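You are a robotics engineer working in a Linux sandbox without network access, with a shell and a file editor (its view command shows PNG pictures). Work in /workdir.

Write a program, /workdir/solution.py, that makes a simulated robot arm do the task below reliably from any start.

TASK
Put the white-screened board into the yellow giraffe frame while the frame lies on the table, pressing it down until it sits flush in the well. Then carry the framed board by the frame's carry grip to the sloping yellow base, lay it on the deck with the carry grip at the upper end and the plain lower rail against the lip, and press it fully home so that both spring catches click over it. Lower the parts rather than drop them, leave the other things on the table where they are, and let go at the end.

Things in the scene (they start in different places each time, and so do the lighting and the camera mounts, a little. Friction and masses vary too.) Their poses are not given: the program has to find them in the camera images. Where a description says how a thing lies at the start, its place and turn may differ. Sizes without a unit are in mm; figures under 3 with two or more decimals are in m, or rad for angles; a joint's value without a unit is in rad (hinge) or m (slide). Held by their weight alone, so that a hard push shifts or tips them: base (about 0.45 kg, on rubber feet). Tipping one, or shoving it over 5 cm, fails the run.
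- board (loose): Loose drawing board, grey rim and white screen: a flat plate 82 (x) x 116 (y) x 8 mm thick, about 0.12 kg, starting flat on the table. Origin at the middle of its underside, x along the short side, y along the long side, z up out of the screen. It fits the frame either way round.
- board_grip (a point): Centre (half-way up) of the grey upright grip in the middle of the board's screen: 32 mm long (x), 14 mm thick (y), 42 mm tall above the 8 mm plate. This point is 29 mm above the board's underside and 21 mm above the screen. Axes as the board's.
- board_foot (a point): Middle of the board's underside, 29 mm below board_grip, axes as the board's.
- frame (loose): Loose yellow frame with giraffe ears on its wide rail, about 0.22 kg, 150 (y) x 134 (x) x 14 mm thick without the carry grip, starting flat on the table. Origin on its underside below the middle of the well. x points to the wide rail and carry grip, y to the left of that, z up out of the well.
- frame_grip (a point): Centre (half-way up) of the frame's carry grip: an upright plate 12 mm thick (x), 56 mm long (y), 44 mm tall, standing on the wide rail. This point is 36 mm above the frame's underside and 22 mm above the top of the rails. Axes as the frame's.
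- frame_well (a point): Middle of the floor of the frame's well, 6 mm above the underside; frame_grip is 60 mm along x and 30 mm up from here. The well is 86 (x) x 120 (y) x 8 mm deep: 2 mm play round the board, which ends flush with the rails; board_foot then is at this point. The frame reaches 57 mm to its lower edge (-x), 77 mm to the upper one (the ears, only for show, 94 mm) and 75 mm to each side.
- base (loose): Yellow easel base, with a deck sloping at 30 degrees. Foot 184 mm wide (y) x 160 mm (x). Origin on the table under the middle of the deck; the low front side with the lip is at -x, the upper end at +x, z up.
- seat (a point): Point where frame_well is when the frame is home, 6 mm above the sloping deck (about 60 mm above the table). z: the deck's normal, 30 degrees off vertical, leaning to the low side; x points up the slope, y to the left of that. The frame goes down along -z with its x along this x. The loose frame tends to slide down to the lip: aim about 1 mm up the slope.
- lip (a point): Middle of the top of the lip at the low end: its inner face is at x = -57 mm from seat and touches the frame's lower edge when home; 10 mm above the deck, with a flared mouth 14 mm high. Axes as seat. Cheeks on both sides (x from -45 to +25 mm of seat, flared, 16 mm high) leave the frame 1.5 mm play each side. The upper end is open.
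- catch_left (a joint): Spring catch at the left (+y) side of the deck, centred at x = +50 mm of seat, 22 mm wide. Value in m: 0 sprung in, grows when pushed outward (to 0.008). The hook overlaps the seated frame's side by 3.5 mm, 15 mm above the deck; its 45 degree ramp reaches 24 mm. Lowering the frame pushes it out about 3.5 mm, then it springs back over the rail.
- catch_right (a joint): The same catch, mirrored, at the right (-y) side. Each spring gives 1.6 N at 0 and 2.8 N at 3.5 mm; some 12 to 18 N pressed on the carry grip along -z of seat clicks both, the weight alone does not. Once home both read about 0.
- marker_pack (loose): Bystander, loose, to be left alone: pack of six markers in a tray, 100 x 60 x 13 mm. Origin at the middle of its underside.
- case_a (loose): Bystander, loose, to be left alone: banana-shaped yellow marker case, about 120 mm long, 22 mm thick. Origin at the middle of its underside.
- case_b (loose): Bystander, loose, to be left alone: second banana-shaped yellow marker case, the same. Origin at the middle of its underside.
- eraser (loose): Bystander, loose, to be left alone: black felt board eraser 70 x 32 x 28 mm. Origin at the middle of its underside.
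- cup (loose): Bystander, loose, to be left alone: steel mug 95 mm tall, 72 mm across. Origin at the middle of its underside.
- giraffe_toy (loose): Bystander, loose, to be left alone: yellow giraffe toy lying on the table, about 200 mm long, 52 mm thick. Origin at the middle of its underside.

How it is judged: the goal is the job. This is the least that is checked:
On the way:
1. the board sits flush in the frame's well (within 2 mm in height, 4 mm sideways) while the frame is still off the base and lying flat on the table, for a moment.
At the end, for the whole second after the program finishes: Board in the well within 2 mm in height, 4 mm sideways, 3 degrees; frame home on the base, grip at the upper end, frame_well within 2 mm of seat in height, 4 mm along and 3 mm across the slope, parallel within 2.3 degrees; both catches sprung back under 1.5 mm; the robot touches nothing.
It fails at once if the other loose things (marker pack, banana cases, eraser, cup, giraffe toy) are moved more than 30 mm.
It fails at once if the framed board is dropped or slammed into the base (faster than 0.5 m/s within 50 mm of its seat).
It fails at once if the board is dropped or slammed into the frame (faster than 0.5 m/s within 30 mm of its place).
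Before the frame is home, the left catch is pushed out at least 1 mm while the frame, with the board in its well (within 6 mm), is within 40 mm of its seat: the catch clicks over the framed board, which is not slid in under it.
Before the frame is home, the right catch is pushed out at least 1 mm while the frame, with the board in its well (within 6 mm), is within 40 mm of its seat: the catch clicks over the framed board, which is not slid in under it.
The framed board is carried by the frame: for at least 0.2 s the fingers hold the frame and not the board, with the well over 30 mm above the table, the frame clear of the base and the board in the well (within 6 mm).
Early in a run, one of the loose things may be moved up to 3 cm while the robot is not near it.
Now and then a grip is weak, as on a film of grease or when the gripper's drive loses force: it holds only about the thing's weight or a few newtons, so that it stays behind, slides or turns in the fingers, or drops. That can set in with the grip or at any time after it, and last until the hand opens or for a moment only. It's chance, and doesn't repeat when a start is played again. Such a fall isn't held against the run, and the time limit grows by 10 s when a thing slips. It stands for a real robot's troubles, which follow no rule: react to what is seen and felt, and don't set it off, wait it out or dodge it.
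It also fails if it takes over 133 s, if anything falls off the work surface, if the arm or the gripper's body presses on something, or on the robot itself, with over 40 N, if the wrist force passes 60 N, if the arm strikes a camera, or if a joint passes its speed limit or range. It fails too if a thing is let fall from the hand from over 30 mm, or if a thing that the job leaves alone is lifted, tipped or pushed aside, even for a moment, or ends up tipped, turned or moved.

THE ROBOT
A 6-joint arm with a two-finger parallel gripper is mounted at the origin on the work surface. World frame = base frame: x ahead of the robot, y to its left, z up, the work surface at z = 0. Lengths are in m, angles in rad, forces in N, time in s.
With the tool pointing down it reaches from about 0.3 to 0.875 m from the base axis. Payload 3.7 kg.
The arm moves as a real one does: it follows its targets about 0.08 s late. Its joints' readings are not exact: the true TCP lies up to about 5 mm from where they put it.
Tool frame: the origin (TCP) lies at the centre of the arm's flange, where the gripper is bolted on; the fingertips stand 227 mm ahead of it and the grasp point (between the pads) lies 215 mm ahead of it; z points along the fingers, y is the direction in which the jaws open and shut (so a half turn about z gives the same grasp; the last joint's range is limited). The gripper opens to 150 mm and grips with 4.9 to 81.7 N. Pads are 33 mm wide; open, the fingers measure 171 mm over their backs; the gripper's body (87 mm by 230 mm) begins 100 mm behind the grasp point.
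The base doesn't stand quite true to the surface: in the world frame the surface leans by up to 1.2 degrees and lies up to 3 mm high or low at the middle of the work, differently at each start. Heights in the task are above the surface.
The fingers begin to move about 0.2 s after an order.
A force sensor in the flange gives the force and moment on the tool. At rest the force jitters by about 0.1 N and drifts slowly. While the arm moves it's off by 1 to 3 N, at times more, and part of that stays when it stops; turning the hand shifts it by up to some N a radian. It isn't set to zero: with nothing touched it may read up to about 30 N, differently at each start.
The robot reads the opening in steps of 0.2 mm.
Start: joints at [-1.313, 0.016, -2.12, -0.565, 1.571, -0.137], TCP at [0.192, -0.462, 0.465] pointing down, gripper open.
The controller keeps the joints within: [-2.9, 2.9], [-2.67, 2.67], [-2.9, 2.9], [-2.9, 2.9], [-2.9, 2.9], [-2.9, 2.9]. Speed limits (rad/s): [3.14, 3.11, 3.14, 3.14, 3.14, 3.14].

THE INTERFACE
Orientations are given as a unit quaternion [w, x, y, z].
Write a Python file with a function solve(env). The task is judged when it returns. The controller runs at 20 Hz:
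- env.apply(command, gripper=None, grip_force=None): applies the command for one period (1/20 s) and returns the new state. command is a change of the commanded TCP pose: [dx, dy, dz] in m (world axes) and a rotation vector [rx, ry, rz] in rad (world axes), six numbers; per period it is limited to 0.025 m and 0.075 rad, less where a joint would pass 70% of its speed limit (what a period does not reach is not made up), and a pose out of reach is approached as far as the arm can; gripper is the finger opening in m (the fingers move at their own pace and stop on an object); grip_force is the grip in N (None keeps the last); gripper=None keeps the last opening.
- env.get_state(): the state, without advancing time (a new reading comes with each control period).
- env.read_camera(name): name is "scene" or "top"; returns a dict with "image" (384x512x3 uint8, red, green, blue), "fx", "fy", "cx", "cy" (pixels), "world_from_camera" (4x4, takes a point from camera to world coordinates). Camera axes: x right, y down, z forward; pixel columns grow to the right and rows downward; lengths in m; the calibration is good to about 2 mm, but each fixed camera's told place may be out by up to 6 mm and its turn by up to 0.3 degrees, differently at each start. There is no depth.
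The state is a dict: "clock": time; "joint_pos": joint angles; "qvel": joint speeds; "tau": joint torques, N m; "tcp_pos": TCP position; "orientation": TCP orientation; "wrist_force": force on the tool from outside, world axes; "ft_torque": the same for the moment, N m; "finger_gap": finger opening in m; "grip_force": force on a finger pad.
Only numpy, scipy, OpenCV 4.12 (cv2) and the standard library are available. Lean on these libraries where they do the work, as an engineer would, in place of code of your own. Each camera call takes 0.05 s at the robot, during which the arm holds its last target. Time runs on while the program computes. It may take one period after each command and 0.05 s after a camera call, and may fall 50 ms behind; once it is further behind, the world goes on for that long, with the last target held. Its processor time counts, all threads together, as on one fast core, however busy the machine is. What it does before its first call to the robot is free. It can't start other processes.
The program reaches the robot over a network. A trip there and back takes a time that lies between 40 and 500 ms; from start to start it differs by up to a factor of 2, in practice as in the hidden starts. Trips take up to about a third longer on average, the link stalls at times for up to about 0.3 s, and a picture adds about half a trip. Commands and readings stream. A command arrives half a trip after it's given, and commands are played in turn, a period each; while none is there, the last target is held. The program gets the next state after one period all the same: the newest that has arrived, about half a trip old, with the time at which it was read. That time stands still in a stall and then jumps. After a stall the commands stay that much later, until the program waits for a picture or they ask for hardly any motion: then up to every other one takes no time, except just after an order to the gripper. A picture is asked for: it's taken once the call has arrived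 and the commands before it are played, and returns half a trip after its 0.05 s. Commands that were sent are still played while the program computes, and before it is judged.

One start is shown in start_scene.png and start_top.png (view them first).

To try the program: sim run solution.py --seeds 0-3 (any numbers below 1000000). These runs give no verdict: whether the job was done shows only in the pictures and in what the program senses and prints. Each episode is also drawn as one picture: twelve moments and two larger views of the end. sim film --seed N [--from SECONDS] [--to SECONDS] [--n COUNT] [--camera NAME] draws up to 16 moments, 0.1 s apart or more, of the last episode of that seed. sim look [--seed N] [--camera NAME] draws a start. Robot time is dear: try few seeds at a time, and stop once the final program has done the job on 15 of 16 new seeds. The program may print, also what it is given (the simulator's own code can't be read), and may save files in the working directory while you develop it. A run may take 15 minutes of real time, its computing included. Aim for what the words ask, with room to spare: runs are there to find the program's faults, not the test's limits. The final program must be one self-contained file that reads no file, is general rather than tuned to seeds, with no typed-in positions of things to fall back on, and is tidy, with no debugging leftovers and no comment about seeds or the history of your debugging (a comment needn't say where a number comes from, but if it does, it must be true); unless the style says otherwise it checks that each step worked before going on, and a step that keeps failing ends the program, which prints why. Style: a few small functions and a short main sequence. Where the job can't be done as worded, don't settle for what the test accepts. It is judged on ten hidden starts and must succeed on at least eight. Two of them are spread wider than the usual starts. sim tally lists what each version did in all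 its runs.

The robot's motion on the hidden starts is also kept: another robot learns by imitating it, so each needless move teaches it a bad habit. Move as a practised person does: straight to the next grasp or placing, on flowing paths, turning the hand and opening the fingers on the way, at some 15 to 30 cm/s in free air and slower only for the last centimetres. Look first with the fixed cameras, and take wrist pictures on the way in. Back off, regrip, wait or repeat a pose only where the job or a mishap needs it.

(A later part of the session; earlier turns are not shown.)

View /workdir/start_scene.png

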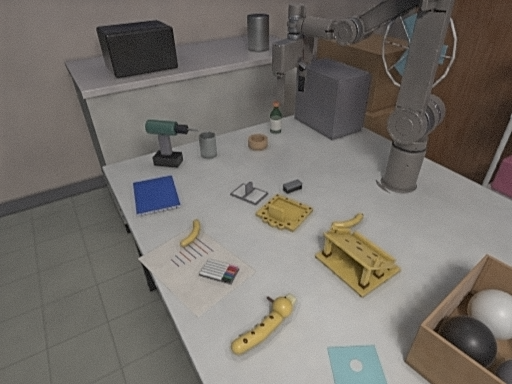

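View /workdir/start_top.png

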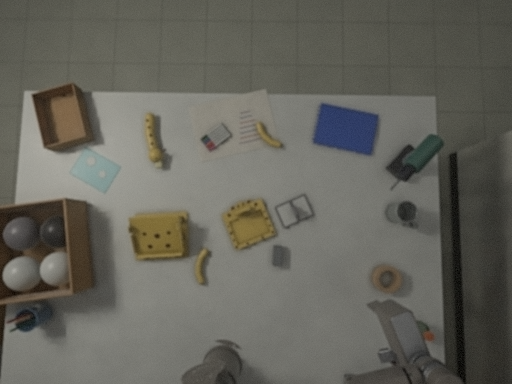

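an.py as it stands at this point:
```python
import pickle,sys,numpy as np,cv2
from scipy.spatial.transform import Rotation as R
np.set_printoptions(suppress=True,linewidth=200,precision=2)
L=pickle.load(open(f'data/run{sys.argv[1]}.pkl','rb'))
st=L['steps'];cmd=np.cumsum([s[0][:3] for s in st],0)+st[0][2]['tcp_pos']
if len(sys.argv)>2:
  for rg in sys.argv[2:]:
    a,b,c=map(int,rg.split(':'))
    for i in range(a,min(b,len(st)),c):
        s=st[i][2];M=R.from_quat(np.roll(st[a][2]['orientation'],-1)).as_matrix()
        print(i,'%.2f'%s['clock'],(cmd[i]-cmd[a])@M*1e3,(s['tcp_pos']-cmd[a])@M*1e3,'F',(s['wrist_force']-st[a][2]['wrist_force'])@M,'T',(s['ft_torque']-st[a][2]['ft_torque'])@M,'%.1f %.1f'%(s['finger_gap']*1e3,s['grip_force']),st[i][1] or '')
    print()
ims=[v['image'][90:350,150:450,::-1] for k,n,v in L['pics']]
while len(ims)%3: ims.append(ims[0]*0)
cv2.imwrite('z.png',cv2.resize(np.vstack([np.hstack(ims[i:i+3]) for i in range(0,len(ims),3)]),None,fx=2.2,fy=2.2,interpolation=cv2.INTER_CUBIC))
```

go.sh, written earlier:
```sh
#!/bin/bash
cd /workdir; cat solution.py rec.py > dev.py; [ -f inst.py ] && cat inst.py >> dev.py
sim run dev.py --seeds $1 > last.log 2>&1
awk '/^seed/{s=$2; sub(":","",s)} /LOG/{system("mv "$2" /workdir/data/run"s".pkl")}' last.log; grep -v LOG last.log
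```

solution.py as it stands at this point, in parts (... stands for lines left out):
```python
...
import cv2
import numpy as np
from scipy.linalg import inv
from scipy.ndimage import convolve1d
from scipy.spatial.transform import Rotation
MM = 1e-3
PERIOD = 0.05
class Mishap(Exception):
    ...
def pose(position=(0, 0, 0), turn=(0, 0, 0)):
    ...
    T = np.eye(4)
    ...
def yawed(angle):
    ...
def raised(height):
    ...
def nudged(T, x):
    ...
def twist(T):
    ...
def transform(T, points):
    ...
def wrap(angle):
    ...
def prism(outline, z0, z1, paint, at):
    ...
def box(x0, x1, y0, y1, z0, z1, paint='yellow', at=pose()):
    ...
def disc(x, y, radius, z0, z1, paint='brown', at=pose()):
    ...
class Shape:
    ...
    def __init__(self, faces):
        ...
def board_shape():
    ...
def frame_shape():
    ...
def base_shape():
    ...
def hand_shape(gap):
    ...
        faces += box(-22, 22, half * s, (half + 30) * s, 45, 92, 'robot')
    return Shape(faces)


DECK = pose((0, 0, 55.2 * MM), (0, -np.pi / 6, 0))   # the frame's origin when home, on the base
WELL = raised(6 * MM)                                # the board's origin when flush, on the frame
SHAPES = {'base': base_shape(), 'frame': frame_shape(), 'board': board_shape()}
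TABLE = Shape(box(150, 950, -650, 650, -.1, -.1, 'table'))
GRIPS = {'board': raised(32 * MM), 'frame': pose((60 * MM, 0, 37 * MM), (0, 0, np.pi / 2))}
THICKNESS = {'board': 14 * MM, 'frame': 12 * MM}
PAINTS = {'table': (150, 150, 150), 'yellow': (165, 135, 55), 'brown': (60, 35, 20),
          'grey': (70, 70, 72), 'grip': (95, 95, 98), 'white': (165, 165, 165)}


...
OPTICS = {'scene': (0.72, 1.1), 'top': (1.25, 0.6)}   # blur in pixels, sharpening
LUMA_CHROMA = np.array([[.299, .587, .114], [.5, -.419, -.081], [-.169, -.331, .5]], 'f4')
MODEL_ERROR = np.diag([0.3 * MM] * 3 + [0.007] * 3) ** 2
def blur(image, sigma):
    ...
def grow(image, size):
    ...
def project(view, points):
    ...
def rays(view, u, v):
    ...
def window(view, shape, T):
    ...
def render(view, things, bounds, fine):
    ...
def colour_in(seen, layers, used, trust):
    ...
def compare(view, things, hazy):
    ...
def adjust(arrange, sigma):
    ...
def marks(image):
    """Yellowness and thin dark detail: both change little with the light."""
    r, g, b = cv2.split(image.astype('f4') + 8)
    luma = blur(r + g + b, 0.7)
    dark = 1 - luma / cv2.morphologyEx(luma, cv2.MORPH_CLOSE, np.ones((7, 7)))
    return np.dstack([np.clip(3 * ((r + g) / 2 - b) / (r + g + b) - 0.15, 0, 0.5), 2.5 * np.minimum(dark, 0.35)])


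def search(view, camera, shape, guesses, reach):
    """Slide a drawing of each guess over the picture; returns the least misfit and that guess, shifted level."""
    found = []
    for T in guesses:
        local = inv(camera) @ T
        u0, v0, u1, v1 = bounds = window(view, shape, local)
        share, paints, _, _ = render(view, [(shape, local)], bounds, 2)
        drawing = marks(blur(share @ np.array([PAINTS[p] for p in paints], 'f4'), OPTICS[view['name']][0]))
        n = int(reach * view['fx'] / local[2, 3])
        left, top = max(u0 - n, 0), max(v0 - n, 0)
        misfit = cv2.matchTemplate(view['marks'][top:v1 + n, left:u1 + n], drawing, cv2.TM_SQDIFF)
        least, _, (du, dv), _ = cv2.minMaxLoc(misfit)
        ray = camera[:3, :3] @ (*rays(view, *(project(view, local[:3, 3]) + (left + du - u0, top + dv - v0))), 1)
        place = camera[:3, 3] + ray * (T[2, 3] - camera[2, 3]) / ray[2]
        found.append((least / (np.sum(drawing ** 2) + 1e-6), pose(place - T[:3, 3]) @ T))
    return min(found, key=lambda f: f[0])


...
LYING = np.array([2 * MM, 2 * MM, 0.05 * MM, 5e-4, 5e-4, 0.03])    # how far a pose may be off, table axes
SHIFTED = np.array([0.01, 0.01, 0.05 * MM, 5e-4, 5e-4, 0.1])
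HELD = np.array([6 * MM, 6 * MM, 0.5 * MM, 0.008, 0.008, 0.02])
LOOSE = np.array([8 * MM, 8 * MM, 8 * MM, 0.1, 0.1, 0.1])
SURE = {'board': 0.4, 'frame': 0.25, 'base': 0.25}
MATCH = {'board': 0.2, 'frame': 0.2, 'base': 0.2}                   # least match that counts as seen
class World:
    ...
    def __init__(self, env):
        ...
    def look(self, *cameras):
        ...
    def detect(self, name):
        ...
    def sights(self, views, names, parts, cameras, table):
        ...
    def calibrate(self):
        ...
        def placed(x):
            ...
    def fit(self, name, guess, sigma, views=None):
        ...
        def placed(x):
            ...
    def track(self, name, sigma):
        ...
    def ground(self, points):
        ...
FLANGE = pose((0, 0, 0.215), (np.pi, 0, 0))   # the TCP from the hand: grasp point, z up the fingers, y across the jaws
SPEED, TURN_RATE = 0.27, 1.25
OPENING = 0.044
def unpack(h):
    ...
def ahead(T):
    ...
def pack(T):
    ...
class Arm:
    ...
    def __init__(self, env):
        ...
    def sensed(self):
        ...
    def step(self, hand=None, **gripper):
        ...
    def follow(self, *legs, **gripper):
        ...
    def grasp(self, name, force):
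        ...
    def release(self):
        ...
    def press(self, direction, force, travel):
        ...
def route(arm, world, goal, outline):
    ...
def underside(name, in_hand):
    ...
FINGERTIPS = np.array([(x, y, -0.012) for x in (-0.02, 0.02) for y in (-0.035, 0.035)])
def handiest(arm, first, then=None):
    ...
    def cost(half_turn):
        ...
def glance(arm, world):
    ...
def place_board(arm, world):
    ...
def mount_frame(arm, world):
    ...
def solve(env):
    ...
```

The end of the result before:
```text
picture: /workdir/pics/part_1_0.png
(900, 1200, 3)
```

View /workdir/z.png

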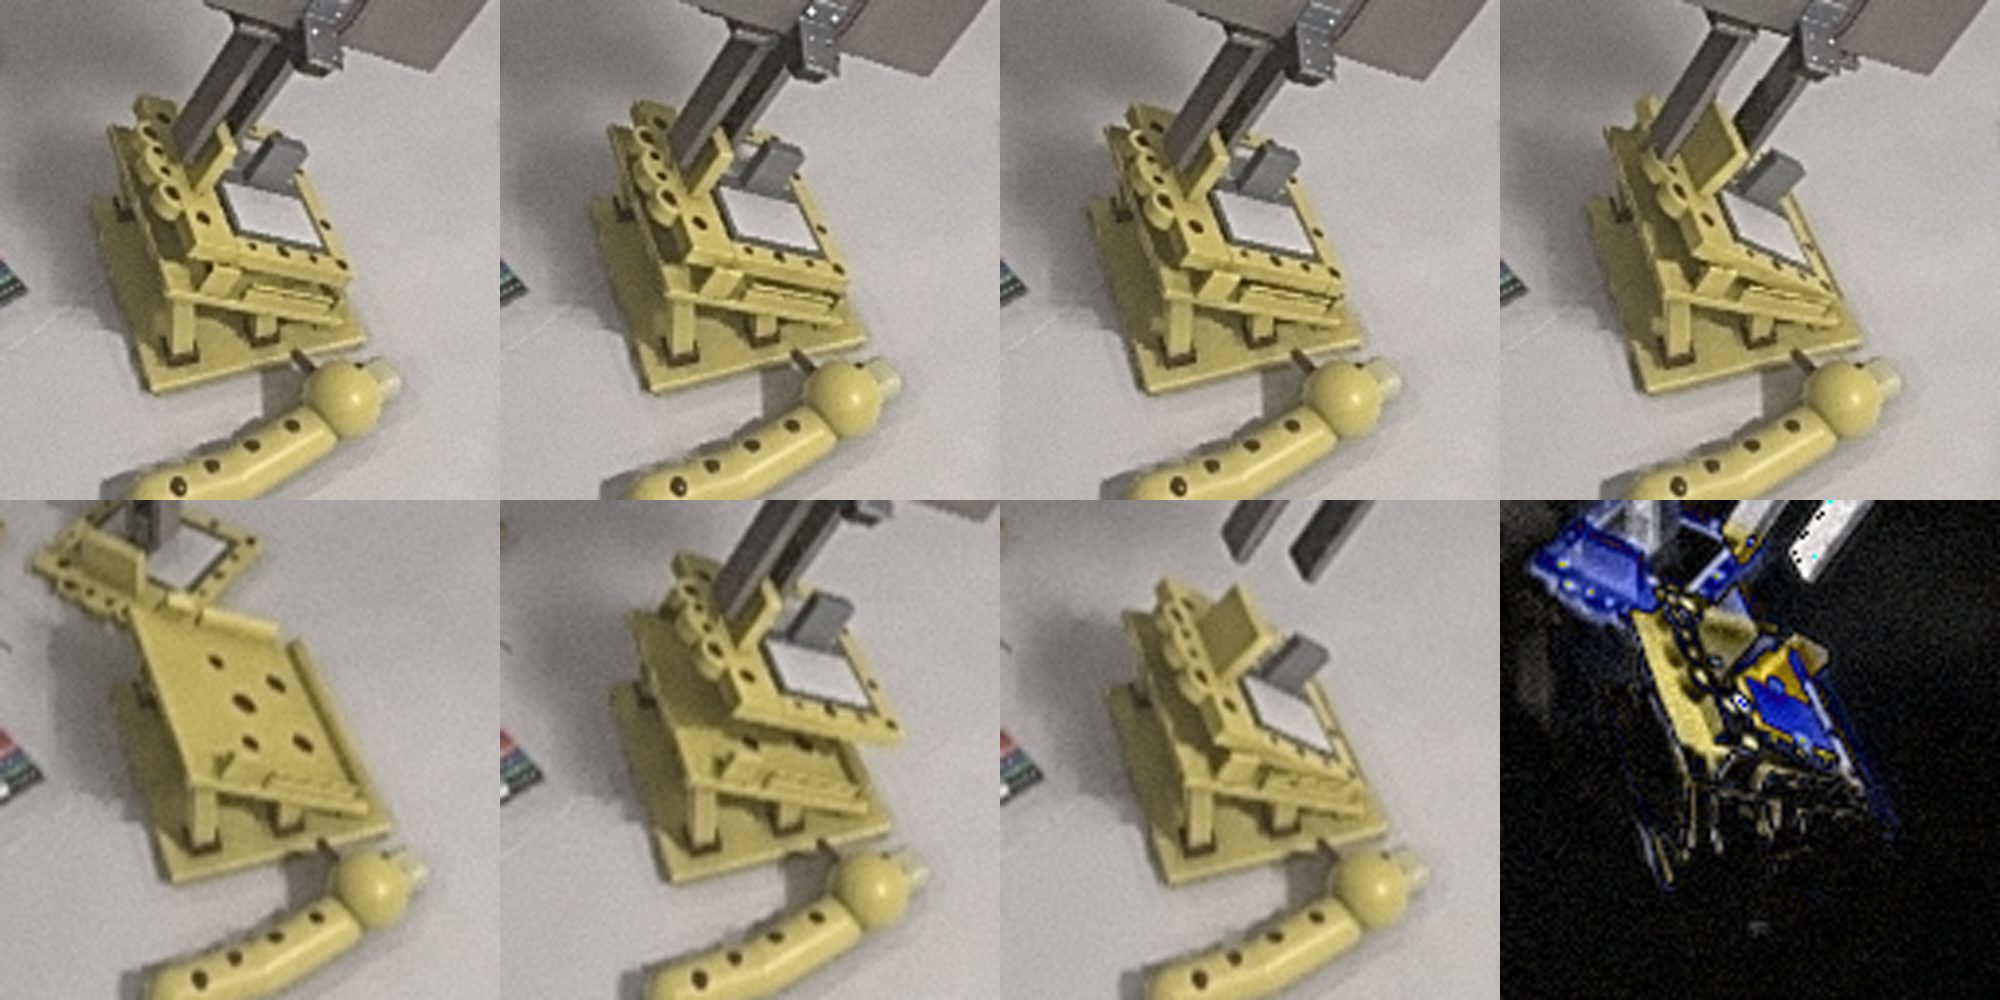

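```bash
cd /workdir; python3 - <<'E'
s=open('solution.py').read()
a=s.index("def search(")
s=s[:a]+'''def search(view, camera, things, guesses, reach):
    """Slide a drawing of the things at each guessed pose over the picture.

    Returns the least misfit and that guess, shifted level to its best place.
    """
    found = []
    for T in guesses:
        local = inv(camera) @ T
        u0, v0, u1, v1 = bounds = window(view, things[0][0], local)
        share, paints, _, _ = render(view, [(shape, local @ at) for shape, at in things], bounds, 2)
        drawing = marks(blur(share @ np.array([PAINTS[p] for p in paints], 'f4'), OPTICS[view['name']][0]))
        n = int(reach * view['fx'] / local[2, 3])
        left, top = max(u0 - n, 0), max(v0 - n, 0)
        misfit = cv2.matchTemplate(view['marks'][top:v1 + n, left:u1 + n], drawing, cv2.TM_SQDIFF)
        least, _, (du, dv), _ = cv2.minMaxLoc(misfit)
        ray = camera[:3, :3] @ (*rays(view, *(project(view, local[:3, 3]) + (left + du - u0, top + dv - v0))), 1)
        place = camera[:3, 3] + ray * (T[2, 3] - camera[2, 3]) / ray[2]
        found.append((least / (np.sum(drawing ** 2) + 1e-6), pose(place - T[:3, 3]) @ T))
    return min(found, key=score)


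def score(candidate):
    return candidate[0]


# ---------------------------------------------------------------- what the robot knows of the scene

# How far a guessed pose may be off, in the table's axes.
LYING = np.array([2 * MM, 2 * MM, 0.05 * MM, 5e-4, 5e-4, 0.01])
SHIFTED = np.array([10 * MM, 10 * MM, 0.05 * MM, 5e-4, 5e-4, 0.1])
HELD = np.array([6 * MM, 6 * MM, 0.3 * MM, 0.003, 0.003, 0.006])
TILTED = np.array([8 * MM, 8 * MM, 0.5 * MM, 0.1, 0.1, 0.1])
LOOSE = np.array([10 * MM, 10 * MM, 10 * MM, 0.2, 0.2, 0.2])
SURE = {'board': 0.45, 'frame': 0.33, 'base': 0.33}   # a match that ends the search
SEEN = {'board': 0.3, 'frame': 0.25, 'base': 0.25}    # the least match that is believed


class World:
    """Poses of the table, the cameras and the parts, and the latest pictures."""

    def __init__(self, env):
        self.env, self.views, self.hand = env, [], []
        self.table, self.cameras, self.parts = None, {}, {}
        self.framed = False   # the board lies in the well and moves with the frame

    def look(self, *cameras):
        self.views = [dict(self.env.read_camera(name), name=name) for name in cameras]
        for view in self.views:
            view['marks'] = marks(view['image'])

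    def things(self, name):
        rider = [(SHAPES['board'], WELL)] if name == 'frame' and self.framed else []
        return [(SHAPES[name], pose())] + rider

    def moved(self, name, T):
        """The parts' poses with one of them at T."""
        parts = {**self.parts, name: T}
        if name == 'frame' and self.framed:
            parts['board'] = T @ inv(self.parts['frame']) @ self.parts['board']
        return parts

    def sights(self, views, names, parts, cameras, table):
        """For each picture and each named part: that part, then all that is round it, in the camera's axes."""
        sights = []
        for view in views:
            back = inv(cameras[view['name']])
            things = {name: (SHAPES[name], back @ T) for name, T in parts.items()}
            rest = [(shape, back @ T) for shape, T in self.hand + [(TABLE, table)]]
            sights += [(view, [things[n]] + [things[m] for m in things if m != n] + rest) for n in names]
        return sights

    def fit(self, name, guess, sigma, views=None):
        """Refine a guess of a part's pose in the latest pictures; returns the match and the pose."""
        def placed(x):
            return self.table @ nudged(inv(self.table) @ guess, x)

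        def arrange(x):
            return self.sights(views or self.views, [name], self.moved(name, placed(x)), self.cameras, self.table)

        x, matches = adjust(arrange, sigma)
        return np.mean(matches), placed(x)

    def detect(self, name):
        """Find a part lying anywhere on the table in the top picture; returns the match and the pose."""
        view, camera, things = self.views[-1], self.cameras['top'], self.things(name)
        places = [search(view, camera, things, [self.table @ pose((0, side, 0), (0, 0, a))
                                                for a in np.arange(12) * np.pi / 12], 0.25)
                  for side in (-0.28, 0, 0.28)]
        fits = []
        for _, T in sorted(places, key=score):
            ways = [search(view, camera, things, [T @ yawed(way + a) for a in (-0.1, 0, 0.1)], 0.03)
                    for way in np.arange(4) * np.pi / 2]
            for _, guess in sorted(ways, key=score):
                fits.append(self.fit(name, guess, SHIFTED, [view]))
                if score(fits[-1]) > SURE[name]:
                    return fits[-1]
        return max((self.fit(name, T, SHIFTED) for _, T in fits), key=score)

    def blank(self, name):
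        """Wipe a part from the top picture's marks, so that it is not taken for another."""
        view, thing = self.views[-1], (SHAPES[name], inv(self.cameras['top']) @ self.parts[name])
        u0, v0, u1, v1 = bounds = window(view, *thing)
        view['marks'][v0:v1, u0:u1] *= render(view, [thing], bounds, 1)[0][..., :1]

    def survey(self):
        """Find the three parts, then fit them together with the table's height and lean and the cameras' errors."""
        def placed(x):
            table = nudged(self.table, (0, 0, *x[:3], 0))
            parts = {n: table @ inv(self.table) @ T @ pose((a, b, 0), (0, 0, c))
                     for (n, T), (a, b, c) in zip(self.parts.items(), x[3:12].reshape(3, 3))}
            cameras = {n: nudged(T, e) for (n, T), e in zip(self.cameras.items(), x[12:].reshape(2, 6))}
            return parts, cameras, table

        self.look('scene', 'top')
        self.cameras = {view['name']: view['world_from_camera'] for view in self.views}
        self.table, self.parts = pose((0.55, 0, 0)), {}
        for name in SHAPES:
            _, self.parts[name] = self.detect(name)
            self.blank(name)
        sigma = [2 * MM, 0.009, 0.009] + [0.02, 0.02, 0.2] * 3 + ([2.5 * MM] * 3 + [0.002] * 3) * 2
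        x, matches = adjust(lambda x: self.sights(self.views, SHAPES, *placed(x)), sigma)
        self.parts, self.cameras, self.table = placed(x)
        print('survey', np.round(matches, 2), x[:3], np.sum((x / sigma)[12:] ** 2))
        return all(match > SEEN[name] for match, name in zip(matches, 2 * list(SHAPES)))

    def track(self, name, sigma):
        """Update a part's pose, also if it has shifted by some centimetres; returns whether it was seen."""
        view, known = self.views[-1], self.parts[name]
        fits = [self.fit(name, known, sigma)]
        if score(fits[0]) < SURE[name] + 0.1 or apart(known, fits[0][1]) > sigma[0]:
            guesses = [nudged(known, (0, 0, 0, 0, 0, a)) for a in (0, -0.15, 0.15)]
            _, shifted = search(view, self.cameras[view['name']], self.things(name), guesses, 0.045)
            wide = np.maximum(sigma, SHIFTED) if sigma is LYING else sigma
            fits += [self.fit(name, T, wide) for T in (fits[0][1], nudged(known, (*(shifted - known)[:3, 3], 0, 0, 0)))]
        match, T = max(fits, key=score)
        if match > SEEN[name]:
            self.parts = self.moved(name, T)
        return match > SEEN[name]

    def refind(self, name, supports):
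        """Find a part that may have fallen: where it was, on one of the supports, or anywhere on the table."""
        view, camera = self.views[-1], self.cameras['top']
        guesses = [self.parts[name]] + supports
        guesses += [search(view, camera, self.things(name), [T @ yawed(a) for a in np.arange(24) * np.pi / 12], 0.1)[1]
                    for T in supports]
        fits = [self.fit(name, T, LOOSE) for T in guesses + [self.detect(name)[1]]]
        match, T = self.fit(name, max(fits, key=score)[1], LOOSE)
        self.parts = self.moved(name, T)
        return match > SEEN[name]

    def ground(self, points):
        """Height that each point must stay above to pass over what stands on the table."""
        x, y, _ = transform(inv(self.parts['base']), points).T
        over_base = (np.abs(x - 0.008) < 0.1) & (np.abs(y) < 0.112)
        height = np.maximum(0.06, over_base * np.minimum(0.088 + x * np.tan(np.pi / 6), 0.108))
        return points[:, 2] - transform(inv(self.table), points)[:, 2] + height

    def place(self, name):
        """Where the board or the frame belongs; the board the way round that it is nearest to."""
        if name == 'frame':
            return self.parts['base'] @ DECK
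        well = self.parts['frame'] @ WELL
        return well if well[:3, 0] @ self.parts['board'][:3, 0] > 0 else well @ yawed(np.pi)

    def within(self, name, offset, angle):
        error = twist(inv(self.place(name)) @ self.parts[name])
        print('within', name, np.round(error * 1e3, 1))
        return np.abs(error[:3]).max() < offset and np.abs(error[3:]).max() < angle


# ---------------------------------------------------------------- the arm

FLANGE = pose((0, 0, 0.215), (np.pi, 0, 0))   # the TCP from the hand: grasp point, z up the fingers, y across the jaws
SPEED, TURN_RATE = 0.27, 1.25
OPENING = 44 * MM
LEAD = 6.5 * MM   # the arm gives about 1 mm for 6 N, so a target this far ahead of it cannot press too hard


def unpack(h):
    """Hand pose from position, lean and turn: six numbers that can be interpolated."""
    return pose(h[:3], (h[3], h[4], 0)) @ yawed(h[5])


def ahead(T):
    """The hand's turn that centres the last joint at this place."""
    return np.arctan2(T[1, 3], T[0, 3]) - 0.13


def pack(T):
    lean = np.cross((0, 0, 1), T[:3, 2]) / np.sinc(tilt(T) / np.pi)
    level = pose(turn=-lean) @ T
    return np.r_[T[:3, 3], lean[:2], ahead(T) + wrap(np.arctan2(level[1, 0], level[0, 0]) - ahead(T))]


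class Arm:
    """Streams hand poses to the robot and notices when what it holds is lost."""

    def __init__(self, env):
        self.env, self.state = env, env.get_state()
        self.hand = self.sensed()
        self.holding = self.taken_at = None

    def sensed(self):
        turn = Rotation.from_quat(np.roll(self.state['orientation'], -1)).as_rotvec()
        return pose(self.state['tcp_pos'], turn) @ inv(FLANGE)

    def step(self, hand, **gripper):
        old, new = self.hand @ FLANGE, hand @ FLANGE
        turn = Rotation.from_matrix(new[:3, :3] @ old[:3, :3].T).as_rotvec()
        self.state = self.env.apply(np.r_[new[:3, 3] - old[:3, 3], turn], **gripper)
        self.hand = hand
        if self.holding and self.state['finger_gap'] < THICKNESS[self.holding] / 2:
            lost, self.holding = self.holding, None
            raise Mishap(f'the {lost} slipped out of the fingers')

    def follow(self, *legs, **gripper):
        """One flowing motion through (pose, speed) waypoints, with the corners rounded."""
        points, times = [pack(self.hand)], [0]
        for T, speed in legs:
            points.append(pack(T))
            d = points[-1] - points[-2]
            times.append(times[-1] + max(np.linalg.norm(d[:3]) / speed, np.linalg.norm(d[3:]) / TURN_RATE, 1e-3))
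        clock = np.arange(-3, times[-1] / PERIOD + 5) * PERIOD
        path = np.array([np.interp(clock, times, column) for column in np.transpose(points)]).T
        for h in convolve1d(path, np.hanning(11) / np.hanning(11).sum(), axis=0, mode='nearest'):
            self.step(unpack(h), **gripper)
            gripper = {}

    def grasp(self, name, force):
        """Close on a part's grip; a grip that stays weak is opened and taken once more."""
        for _ in range(2):
            self.step(self.hand, gripper=0.0, grip_force=force)
            for _ in range(40):
                self.step(self.hand)
                on_grip = abs(self.state['finger_gap'] - THICKNESS[name]) < 2.5 * MM
                if on_grip and self.state['grip_force'] > 0.7 * force:
                    self.holding, self.taken_at = name, self.hand
                    return
            self.release()
            if not on_grip:
                break
        raise Mishap(f'the fingers got no firm hold of the {name}')

    def release(self, wait=8):
        self.holding = None
        self.step(self.hand, gripper=OPENING)
        for _ in range(wait):
            self.step(self.hand)

    def press(self, path, height, force, blocked):
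        """Come down along path(height) until the seat, at about height 0, pushes back with the force.

        Also stops if something higher up holds against the force `blocked`. Returns the height reached.
        """
        seat, tare, waited = path(0), self.state['wrist_force'], 0
        while waited < 40:
            reached = (inv(seat) @ self.sensed())[2, 3]
            push = (self.state['wrist_force'] - tare) @ seat[:3, 2]
            if push > (force if reached < 3.5 * MM else blocked):
                break
            aim = min(0, reached) - force / 5 * MM - 1 * MM
            step = np.clip(height - max(reached - LEAD, aim, -18 * MM), 0, 0.012 * PERIOD)
            waited = waited + 1 if step < 0.02 * MM else 0
            height -= step
            self.step(path(height))
        print('press', round(reached * 1e3, 1), round(height * 1e3, 1), round(push, 1), waited)
        return reached


FINGERTIPS = np.array([(x, y, -0.012) for x in (-0.02, 0.02) for y in (-0.035, 0.035)])


def underside(name, grip):
    """A grid of points under a part that is held at `grip`, in the hand's axes."""
    (x0, y0, _), (x1, y1, _) = (f(SHAPES[name].corners, (0, 1)) for f in (np.min, np.max))
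    return transform(inv(grip), [(x, y, 0) for x in np.linspace(x0, x1, 5) for y in np.linspace(y0, y1, 5)])


def route(world, start, goal, outline=FINGERTIPS):
    """Waypoints straight to the goal, arched just enough to lift the outline over everything."""
    path = np.linspace(pack(start), pack(goal), 17)
    for h in path:
        points = transform(unpack(h), outline)
        h[2] += max(0, np.max(world.ground(points) + 0.012 - points[:, 2]))
    for _ in range(100):
        path[1:-1, 2] = np.maximum(path[1:-1, 2], (path[:-2, 2] + path[2:, 2]) / 2)
    return [(unpack(h), SPEED) for h in path] + [(goal, SPEED)]


def handiest(arm, *poses):
    """A half turn of the hand, or none: whichever turns least through the poses, within the wrist's range."""
    def cost(half_turn):
        turned = [T @ half_turn for T in poses]
        turns = [pack(T)[5] for T in [arm.hand] + turned]
        return np.abs(np.diff(turns)).sum() + 100 * sum(abs(pack(T)[5] - ahead(T)) > 2.6 for T in turned)

    return min(yawed(0), yawed(np.pi), key=cost)


# ---------------------------------------------------------------- the job

def glance(arm, world, cameras=('scene',)):
    """Take pictures with the hand at rest."""
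    arm.step(arm.hand)
    world.look(*cameras)
    arm.step(arm.hand)
    world.hand = [(hand_shape(arm.state['finger_gap']), arm.hand)]


def require(condition, otherwise):
    if not condition:
        raise Mishap(otherwise)


def sight_in(arm, world, name, expected, target):
    """Measure the held part and its target in one picture; returns the hand's pose on the part."""
    glance(arm, world)
    world.parts = world.moved(name, expected)
    require(world.track(name, HELD), f'the {name} is not where the hand should hold it')
    _, free = world.fit(name, world.parts[name], TILTED)
    require(tilt(inv(expected) @ free) < 0.08, f'the {name} has turned in the fingers')
    world.track(target, LYING)
    return inv(world.parts[name]) @ arm.hand


def lower_board(seat, grip):
    return lambda height: seat @ raised(height) @ grip


def lower_frame(seat, grip):
    """The lower rail goes in behind the lip first, where it stops the base sliding off; then the top swings down."""
    def path(height):
        rail = min(height, 5 * MM + max(0, height - 25 * MM))
        swing = (height - rail) / 0.117
        edge = pose((-57 * MM, 0, 0))
        return seat @ edge @ pose((1 * MM + 10 * MM * swing, 0, rail), (0, -swing, 0)) @ inv(edge) @ grip
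    return path


def seat_part(arm, world, name, grip, lower, rim, force, blocked):
    """Lower the held part and press it home. If it lands on the rim of its place, look where and aim again."""
    for _ in range(3):
        path = lower(world.place(name), grip)
        arm.follow((path(rim + 0.014), 0.15), (path(rim + 0.003), 0.05))
        reached = arm.press(path, rim + 0.003, force, blocked)
        if reached < 3.5 * MM:
            return
        arm.follow((path(reached + 0.5 * MM), 0.02))
        glance(arm, world)
        world.parts = world.moved(name, path(rim) @ inv(grip))
        require(world.track(name, HELD), f'lost sight of the {name}')
        grip = inv(world.parts[name]) @ arm.hand
        arm.follow((arm.hand @ raised(0.008), 0.05))
    raise Mishap(f'the {name} keeps landing on the rim')


def insert_board(arm, world):
    grip = GRIPS['board'] @ handiest(arm, world.parts['board'] @ GRIPS['board'])
    arm.follow(*route(world, arm.hand, world.parts['board'] @ grip @ raised(0.06)), gripper=OPENING)
    glance(arm, world)
    require(world.track('board', LYING), 'the board is not where it was')
    world.track('frame', LYING)
    world.track('base', LYING)
    arm.follow((world.parts['board'] @ grip @ raised(0.025), 0.15), (world.parts['board'] @ grip, 0.08))
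    arm.grasp('board', 30)

    above = world.parts['frame'] @ WELL @ raised(0.066) @ grip
    arm.follow(*route(world, arm.hand, above @ handiest(arm, above), underside('board', grip)))
    grip = sight_in(arm, world, 'board', arm.hand @ inv(grip), 'frame')
    seat_part(arm, world, 'board', grip, lower_board, rim=8 * MM, force=5, blocked=5)

    arm.release(wait=6)
    glance(arm, world)
    world.parts['board'] = world.place('board')
    world.track('frame', LYING)
    require(world.track('board', TILTED) and world.within('board', 5 * MM, 0.055), 'the board is not flush in the well')
    world.framed = True


def mount_frame(arm, world):
    grip = GRIPS['frame'] @ handiest(arm, world.parts['frame'] @ GRIPS['frame'], world.place('frame') @ GRIPS['frame'])
    hand = world.parts['frame'] @ grip
    arm.follow(*route(world, arm.hand, hand @ raised(0.04)), (hand, 0.08), gripper=OPENING)
    arm.grasp('frame', 45)

    arm.follow(*route(world, arm.hand, world.place('frame') @ raised(0.05) @ grip, underside('frame', grip)))
    grip = sight_in(arm, world, 'frame', arm.hand @ inv(grip), 'base')
    seat_part(arm, world, 'frame', grip, lower_frame, rim=22 * MM, force=18, blocked=34)

    arm.release()
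    arm.follow((arm.hand @ raised(0.08), 0.2))
    glance(arm, world)
    world.parts = world.moved('frame', world.place('frame'))
    world.track('base', LYING)
    require(world.track('frame', TILTED) and world.within('frame', 4 * MM, 0.035), 'the frame is not home')
    require(world.track('board', TILTED) and world.within('board', 5 * MM, 0.07), 'the board has left the well')


def solve(env):
    world, arm = World(env), Arm(env)
    world.survey()
    insert_board(arm, world)
    mount_frame(arm, world)
'''
s=s.replace("def wrap(",'''def apart(A, B):
    return np.linalg.norm(A[:3, 3] - B[:3, 3])


def tilt(T):
    return np.arccos(min(T[2, 2], 1))


def wrap(''').replace("box(150, 950, -650","box(-400, 400, -650")
open('solution.py','w').write(s)
E
cat > inst.py <<'E'

def instrument(log):
    tr, ft = World.track, World.fit
    last = []
    def fit(self, *a, **k):
        r = ft(self, *a, **k); last.append(round(float(r[0]), 2)); return r
    def track(self, name, sigma):
        known = self.parts[name]; del last[:]
        snap = dict(views=self.views, parts=dict(self.parts), cameras=self.cameras, table=self.table, hand=[T for _, T in self.hand], gap=log['steps'][-1][2]['finger_gap'], framed=self.framed, name=name, sigma=sigma)
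        r = tr(self, name, sigma); snap['after'] = dict(self.parts); log['notes'].append(snap)
        print('  track', name, last, np.round(twist(inv(known) @ self.parts[name]) * 1e3, 1)); return r
    World.track, World.fit = track, fit
E
./go.sh 0-1
```

```text
seed 0: ran (29.49 s, 1.73 s of it while the program computed)
  peaks (forces smoothed over 0.04 s; joint_speed as a share of its limit): {'wrist_N': 19.39, 'joint_speed': 0.46}
  printed:
    2.5 #0 survey [0.6  0.56 0.73 0.62 0.43 0.61] [0.0028 0.0137 0.0051] 8.03459499027258
    5.4 #39   track board [0.73] [-0.1 -0.4 -0.  -0.  -0.   2.2]
    5.4 #39   track frame [0.57] [-0.1  0.   0.   0.   0.  -0.1]
    5.4 #39   track base [0.6] [-0.1 -0.   0.   0.  -0.  -1.2]
    9.7 #108   track board [0.57] [ 0.6 -3.2 -0.   1.4 -3.1  0.6]
    9.7 #108   track frame [0.5] [ 0.2  0.4 -0.   0.  -0.  -0.5]
    12.9 #172 press 0.7 -2.0 5.6 8
    14.2 #181   track frame [0.55] [-0.3 -0.4  0.  -0.  -0.   0.3]
    14.3 #181   track board [0.66] [ 0.3 -0.7  0.   4.8 14.  -1.3]
    14.3 #181 within board [ 0.5 -0.3  0.   4.8 14.  -1.6]
    20.2 #282   track frame [0.62] [ 2.2  1.2 -1.3  0.7 -0.8 -2.1]
    20.3 #282   track base [0.48] [-0.3  0.4  0.   0.  -0.  -0.8]
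    25.3 #382 press -1.6 -6.0 18.2 0
    27.8 #409   track base [0.46, 0.47, 0.47] [ 4.5 -0.1 -0.   0.   0.   1. ]
    27.9 #409   track frame [0.63] [ 4.1  1.2 -2.3  9.1  0.3 -1.8]
    27.9 #409 within frame [ 0.2  1.3 -0.1  8.6  0.3 -2.7]
    27.9 #409   track board [0.67] [ -2.3  -0.4   1.3  -5.3 -31.1  -8.4]
    27.9 #409 within board [ -1.7  -0.7   1.4  -0.6 -17.1 -10. ]
seed 1: ran (17.41 s, 1.68 s of it while the program computed)
  peaks (forces smoothed over 0.04 s; joint_speed as a share of its limit): {'wrist_N': 16.21, 'joint_speed': 0.45}
  printed:
    2.7 #0 survey [0.54 0.52 0.69 0.5  0.45 0.59] [ 0.0005 -0.0031  0.0104] 9.561347344723222
    6.4 #57   track board [0.69] [-0.2  0.5  0.   0.  -0.  -3.3]
    6.5 #57   track frame [0.58] [ 0.  -0.3 -0.  -0.   0.   4.1]
    6.6 #57   track base [0.56] [ 0.2  0.1 -0.   0.   0.   0.6]
    11.2 #131   track board [0.51, 0.51, 0.3] [-2.  -0.9 -0.1 -0.5  4.7  9. ]
    11.3 #131   track frame [0.45] [ 0.1  0.5  0.  -0.  -0.  -1.9]
    14.3 #191 press 0.1 -2.0 5.5 7
    15.6 #200   track frame [0.54] [ 0.1  0.4  0.   0.  -0.  -5.3]
    15.6 #200   track board [0.65] [ -2.7   0.1   0.   56.6 -25.7  15.8]
    15.6 #200 within board [ -2.8  -0.2   0.   56.6 -25.5  21.1]
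    Traceback (most recent call last):
      File "/workdir/dev.py", line 725, in solve
        try: _solve(Rec())
             ~~~~~~^^^^^^^
      File "/workdir/dev.py", line 706, in solve
        insert_board(arm, world)
        ~~~~~~~~~~~~^^^^^^^^^^^^
      File "/workdir/dev.py", line 680, in insert_board
        require(world.track('board', TILTED) and world.within('board', 5 * MM, 0.055), 'the board is not flush in the well')
        ~~~~~~~^^^^^^^^^^^^^^^^^^^^^^^^^^^^^^^^^^^^^^^^^^^^^^^^^^^^^^^^^^^^^^^^^^^^^^^^^^^^^^^^^^^^^^^^^^^^^^^^^^^^^^^^^^^^^
      File "/workdir/dev.py", line 616, in require
        raise Mishap(otherwise)
    program.Mishap: the board is not flush in the well
    
seed 0 drawn, picture: /workdir/pics/film_13_0.png
seed 1 drawn, picture: /workdir/pics/film_13_1.png
2 run
```

```bash
cd /workdir; cat > viz.py <<'E'
import solution as S,pickle,sys,numpy as np,cv2
K={}
oc=S.colour_in
def ci(seen,layers,used,trust):
    r=oc(seen,layers,used,trust);e=np.zeros_like(seen);e[used]=r[2];K.update(seen=seen,model=(seen-e)*used[...,None],e=e);return r
S.colour_in=ci
def world(n,after=True):
    w=S.World(None);w.views=n['views'];w.parts=dict(n['after' if after else 'parts']);w.cameras=n['cameras'];w.table=n['table'];w.hand=[(S.hand_shape(n['gap']),T) for T in n['hand']];w.framed=n['framed'];return w
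def pic(w,name):
    v,th=w.sights(w.views,[name],w.parts,w.cameras,w.table)[0];S.compare(v,th,False)
    b=lambda a:cv2.resize(np.clip(a@np.linalg.inv(S.LUMA_CHROMA).T,0,255).astype('u1')[...,::-1],(320,280),interpolation=cv2.INTER_CUBIC)
    return np.vstack([b(K['seen']),b(K['model']),b(K['e']*3+[128,0,0])])
if __name__=='__main__':
    out=[]
    for a in sys.argv[1:]:
        s,ks=a.split(':');L=pickle.load(open(f'data/run{s}.pkl','rb'))
        for k in ks.split(','):
            n=L['notes'][int(k)];out.append(pic(world(n),n['name']))
    while len(out)%6: out.append(out[0]*0)
    cv2.imwrite('z.png',np.vstack([np.hstack(out[i:i+6]) for i in range(0,len(out),6)]))
E
python3 an.py 0 300:400:3 | cut -c1-150; python3 viz.py 0:3,4,6,7,8,9,10,11 1:3,4,5,6
```

View /workdir/z.png

```text
300 21.23 [0. 0. 0.] [  0.93 -18.48 -15.47] F [0. 0. 0.] T [0. 0. 0.] 11.9 45.0 
303 21.38 [-0.   -1.27  0.52] [ 0.76 -1.13 -2.85] F [-1.09 -2.4  -4.75] T [ 0.4   0.09 -0.21] 11.9 45.0 
306 21.52 [-0.01 -5.08  2.13] [ 0.4  -0.21 -0.14] F [-0.85  1.85  0.96] T [-0.18  0.03 -0.03] 11.9 45.0 
309 21.68 [-0.03 -8.86  3.8 ] [ 0.33 -0.74 -0.67] F [-0.63  1.77  1.04] T [-0.24 -0.01 -0.02] 11.9 45.0 
312 21.82 [ -0.04 -12.61   5.53] [ 0.33 -0.75 -0.71] F [-0.63  1.46  0.9 ] T [-0.23 -0.02 -0.01] 11.9 45.0 
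315 21.98 [ -0.04 -13.87   6.13] [ 0.16 -0.88 -0.4 ] F [-0.51  1.74 -0.34] T [-0.2  -0.01 -0.01] 11.9 45.0 
318 22.14 [ -0.05 -17.11   7.7 ] [-0.1  -4.63  1.66] F [ 0.29  1.52 -0.74] T [-0.25  0.14 -0.03] 11.9 45.0 
321 22.29 [ -0.06 -20.41   9.37] [ 0.04 -8.9   2.8 ] F [ 0.02  2.32 -4.87] T [-0.41  0.08 -0.05] 11.9 45.0 
324 22.44 [ -0.07 -23.03  10.73] [ -0.03 -12.81   4.19] F [-0.56  1.84 -6.83] T [-0.36  0.02 -0.03] 11.9 45.0 
327 22.58 [ -0.08 -25.3   11.94] [  0.07 -14.97   5.17] F [-0.24  0.65 -7.58] T [-0.05  0.01 -0.01] 11.9 45.0 
330 22.74 [ -0.08 -27.62  13.21] [ -0.06 -17.58   6.62] F [-0.26  0.53 -8.95] T [-0.06  0.24  0.03] 11.9 45.0 
333 22.89 [ -0.09 -30.75  14.96] [  0.22 -20.42   9.48] F [-1.8   0.86 -1.14] T [-0.   -0.16 -0.06] 11.9 45.0 
336 23.04 [ -0.1  -34.32  17.04] [  0.21 -22.97  10.77] F [-0.03  1.   -1.21] T [-0.01 -0.02 -0.03] 11.9 45.0 
339 23.19 [ -0.11 -37.71  19.08] [  0.19 -25.44  11.75] F [-0.19  2.36 -1.04] T [-0.18 -0.02 -0.05] 11.9 45.0 
342 23.34 [ -0.12 -39.15  19.97] [  0.12 -27.53  12.88] F [-0.59  1.34 -0.68] T [ 0.04 -0.01 -0.03] 11.9 45.0 
345 23.48 [ -0.12 -40.73  21.45] [  0.1  -30.5   14.38] F [-0.77  1.3  -1.04] T [ 0.04 -0.02 -0.05] 11.9 45.0 
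348 23.63 [ -0.13 -40.58  22.72] [  0.11 -34.17  16.32] F [ 0.22  1.41 -0.6 ] T [ 0.05  0.02 -0.05] 11.9 45.0 
351 23.77 [ -0.13 -40.37  24.37] [  0.11 -37.51  18.2 ] F [-0.15  1.49 -0.88] T [ 0.04  0.03 -0.06] 11.9 45.0 
354 23.94 [ -0.13 -40.24  25.46] [  0.1  -39.45  19.41] F [-0.76  0.53 -0.42] T [ 0.29 -0.02 -0.04] 11.9 45.0 
357 24.06 [ -0.13 -40.07  26.82] [  0.07 -40.98  20.62] F [-0.16  2.36  0.26] T [-0.05  0.02 -0.05] 11.9 45.0 
360 24.06 [ -0.13 -40.06  26.95] [  0.07 -40.98  20.62] F [-0.16  2.36  0.26] T [-0.05  0.02 -0.05] 11.9 45.0 
363 24.39 [ -0.13 -39.98  27.54] [  0.   -41.1   23.55] F [-0.23  0.7  -0.64] T [ 0.24 -0.04 -0.02] 11.9 45.0 
366 24.54 [ -0.13 -39.76  29.33] [  0.04 -40.75  24.69] F [-0.51  1.02 -0.78] T [ 0.26 -0.07  0.02] 11.9 45.0 
369 24.67 [ -0.13 -39.62  30.53] [  0.04 -40.71  24.73] F [-0.28  1.55 -1.4 ] T [ 0.15  0.01 -0.  ] 11.9 45.0 
372 24.83 [ -0.13 -39.62  30.53] [  0.02 -40.47  26.08] F [-0.49  1.57 -0.38] T [ 0.13 -0.02  0.04] 11.9 45.0 
375 24.96 [ -0.13 -39.57  30.87] [  0.05 -40.47  26.45] F [ 0.29  2.55 -5.96] T [-0.52  0.01 -0.02] 11.9 45.0 
378 25.14 [ -0.13 -39.56  31.  ] [ -0.04 -40.77  26.99] F [  1.03   0.75 -11.56] T [-0.53  0.24 -0.06] 11.9 45.1 
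381 25.27 [ -0.13 -39.45  31.87] [ -0.15 -41.23  27.78] F [  1.5   -0.51 -17.47] T [-0.61  0.41 -0.14] 11.9 45.2 
384 25.44 [ -0.13 -39.45  31.87] [ -0.22 -41.46  28.14] F [  1.38  -0.77 -18.24] T [-0.62  0.47 -0.17] 11.9 45.2 
387 25.55 [ -0.13 -39.45  31.87] [ -0.23 -41.47  28.19] F [  1.99  -0.9  -19.1 ] T [-0.6   0.54 -0.17] 11.9 45.2 
390 25.73 [ -0.13 -39.45  31.87] [ -0.25 -41.55  28.32] F [  1.54  -1.24 -20.33] T [-0.63  0.47 -0.18] 11.9 45.2 
393 25.88 [ -0.13 -39.85  28.63] [ -0.29 -41.77  28.69] F [  1.68  -1.88 -22.63] T [-0.57  0.56 -0.21] 11.9 45.3 
396 26.04 [ -0.13 -42.04  10.96] [ -0.25 -41.62  29.11] F [ 0.07 -0.08 -3.19] T [ 0.43 -0.02 -0.  ] 13.8 0.0 
399 26.18 [ -0.12 -45.56 -17.56] [  0.04 -40.84  30.79] F [-0.13 -1.05 -2.66] T [0.54 0.01 0.02] 33.8 0.0
```

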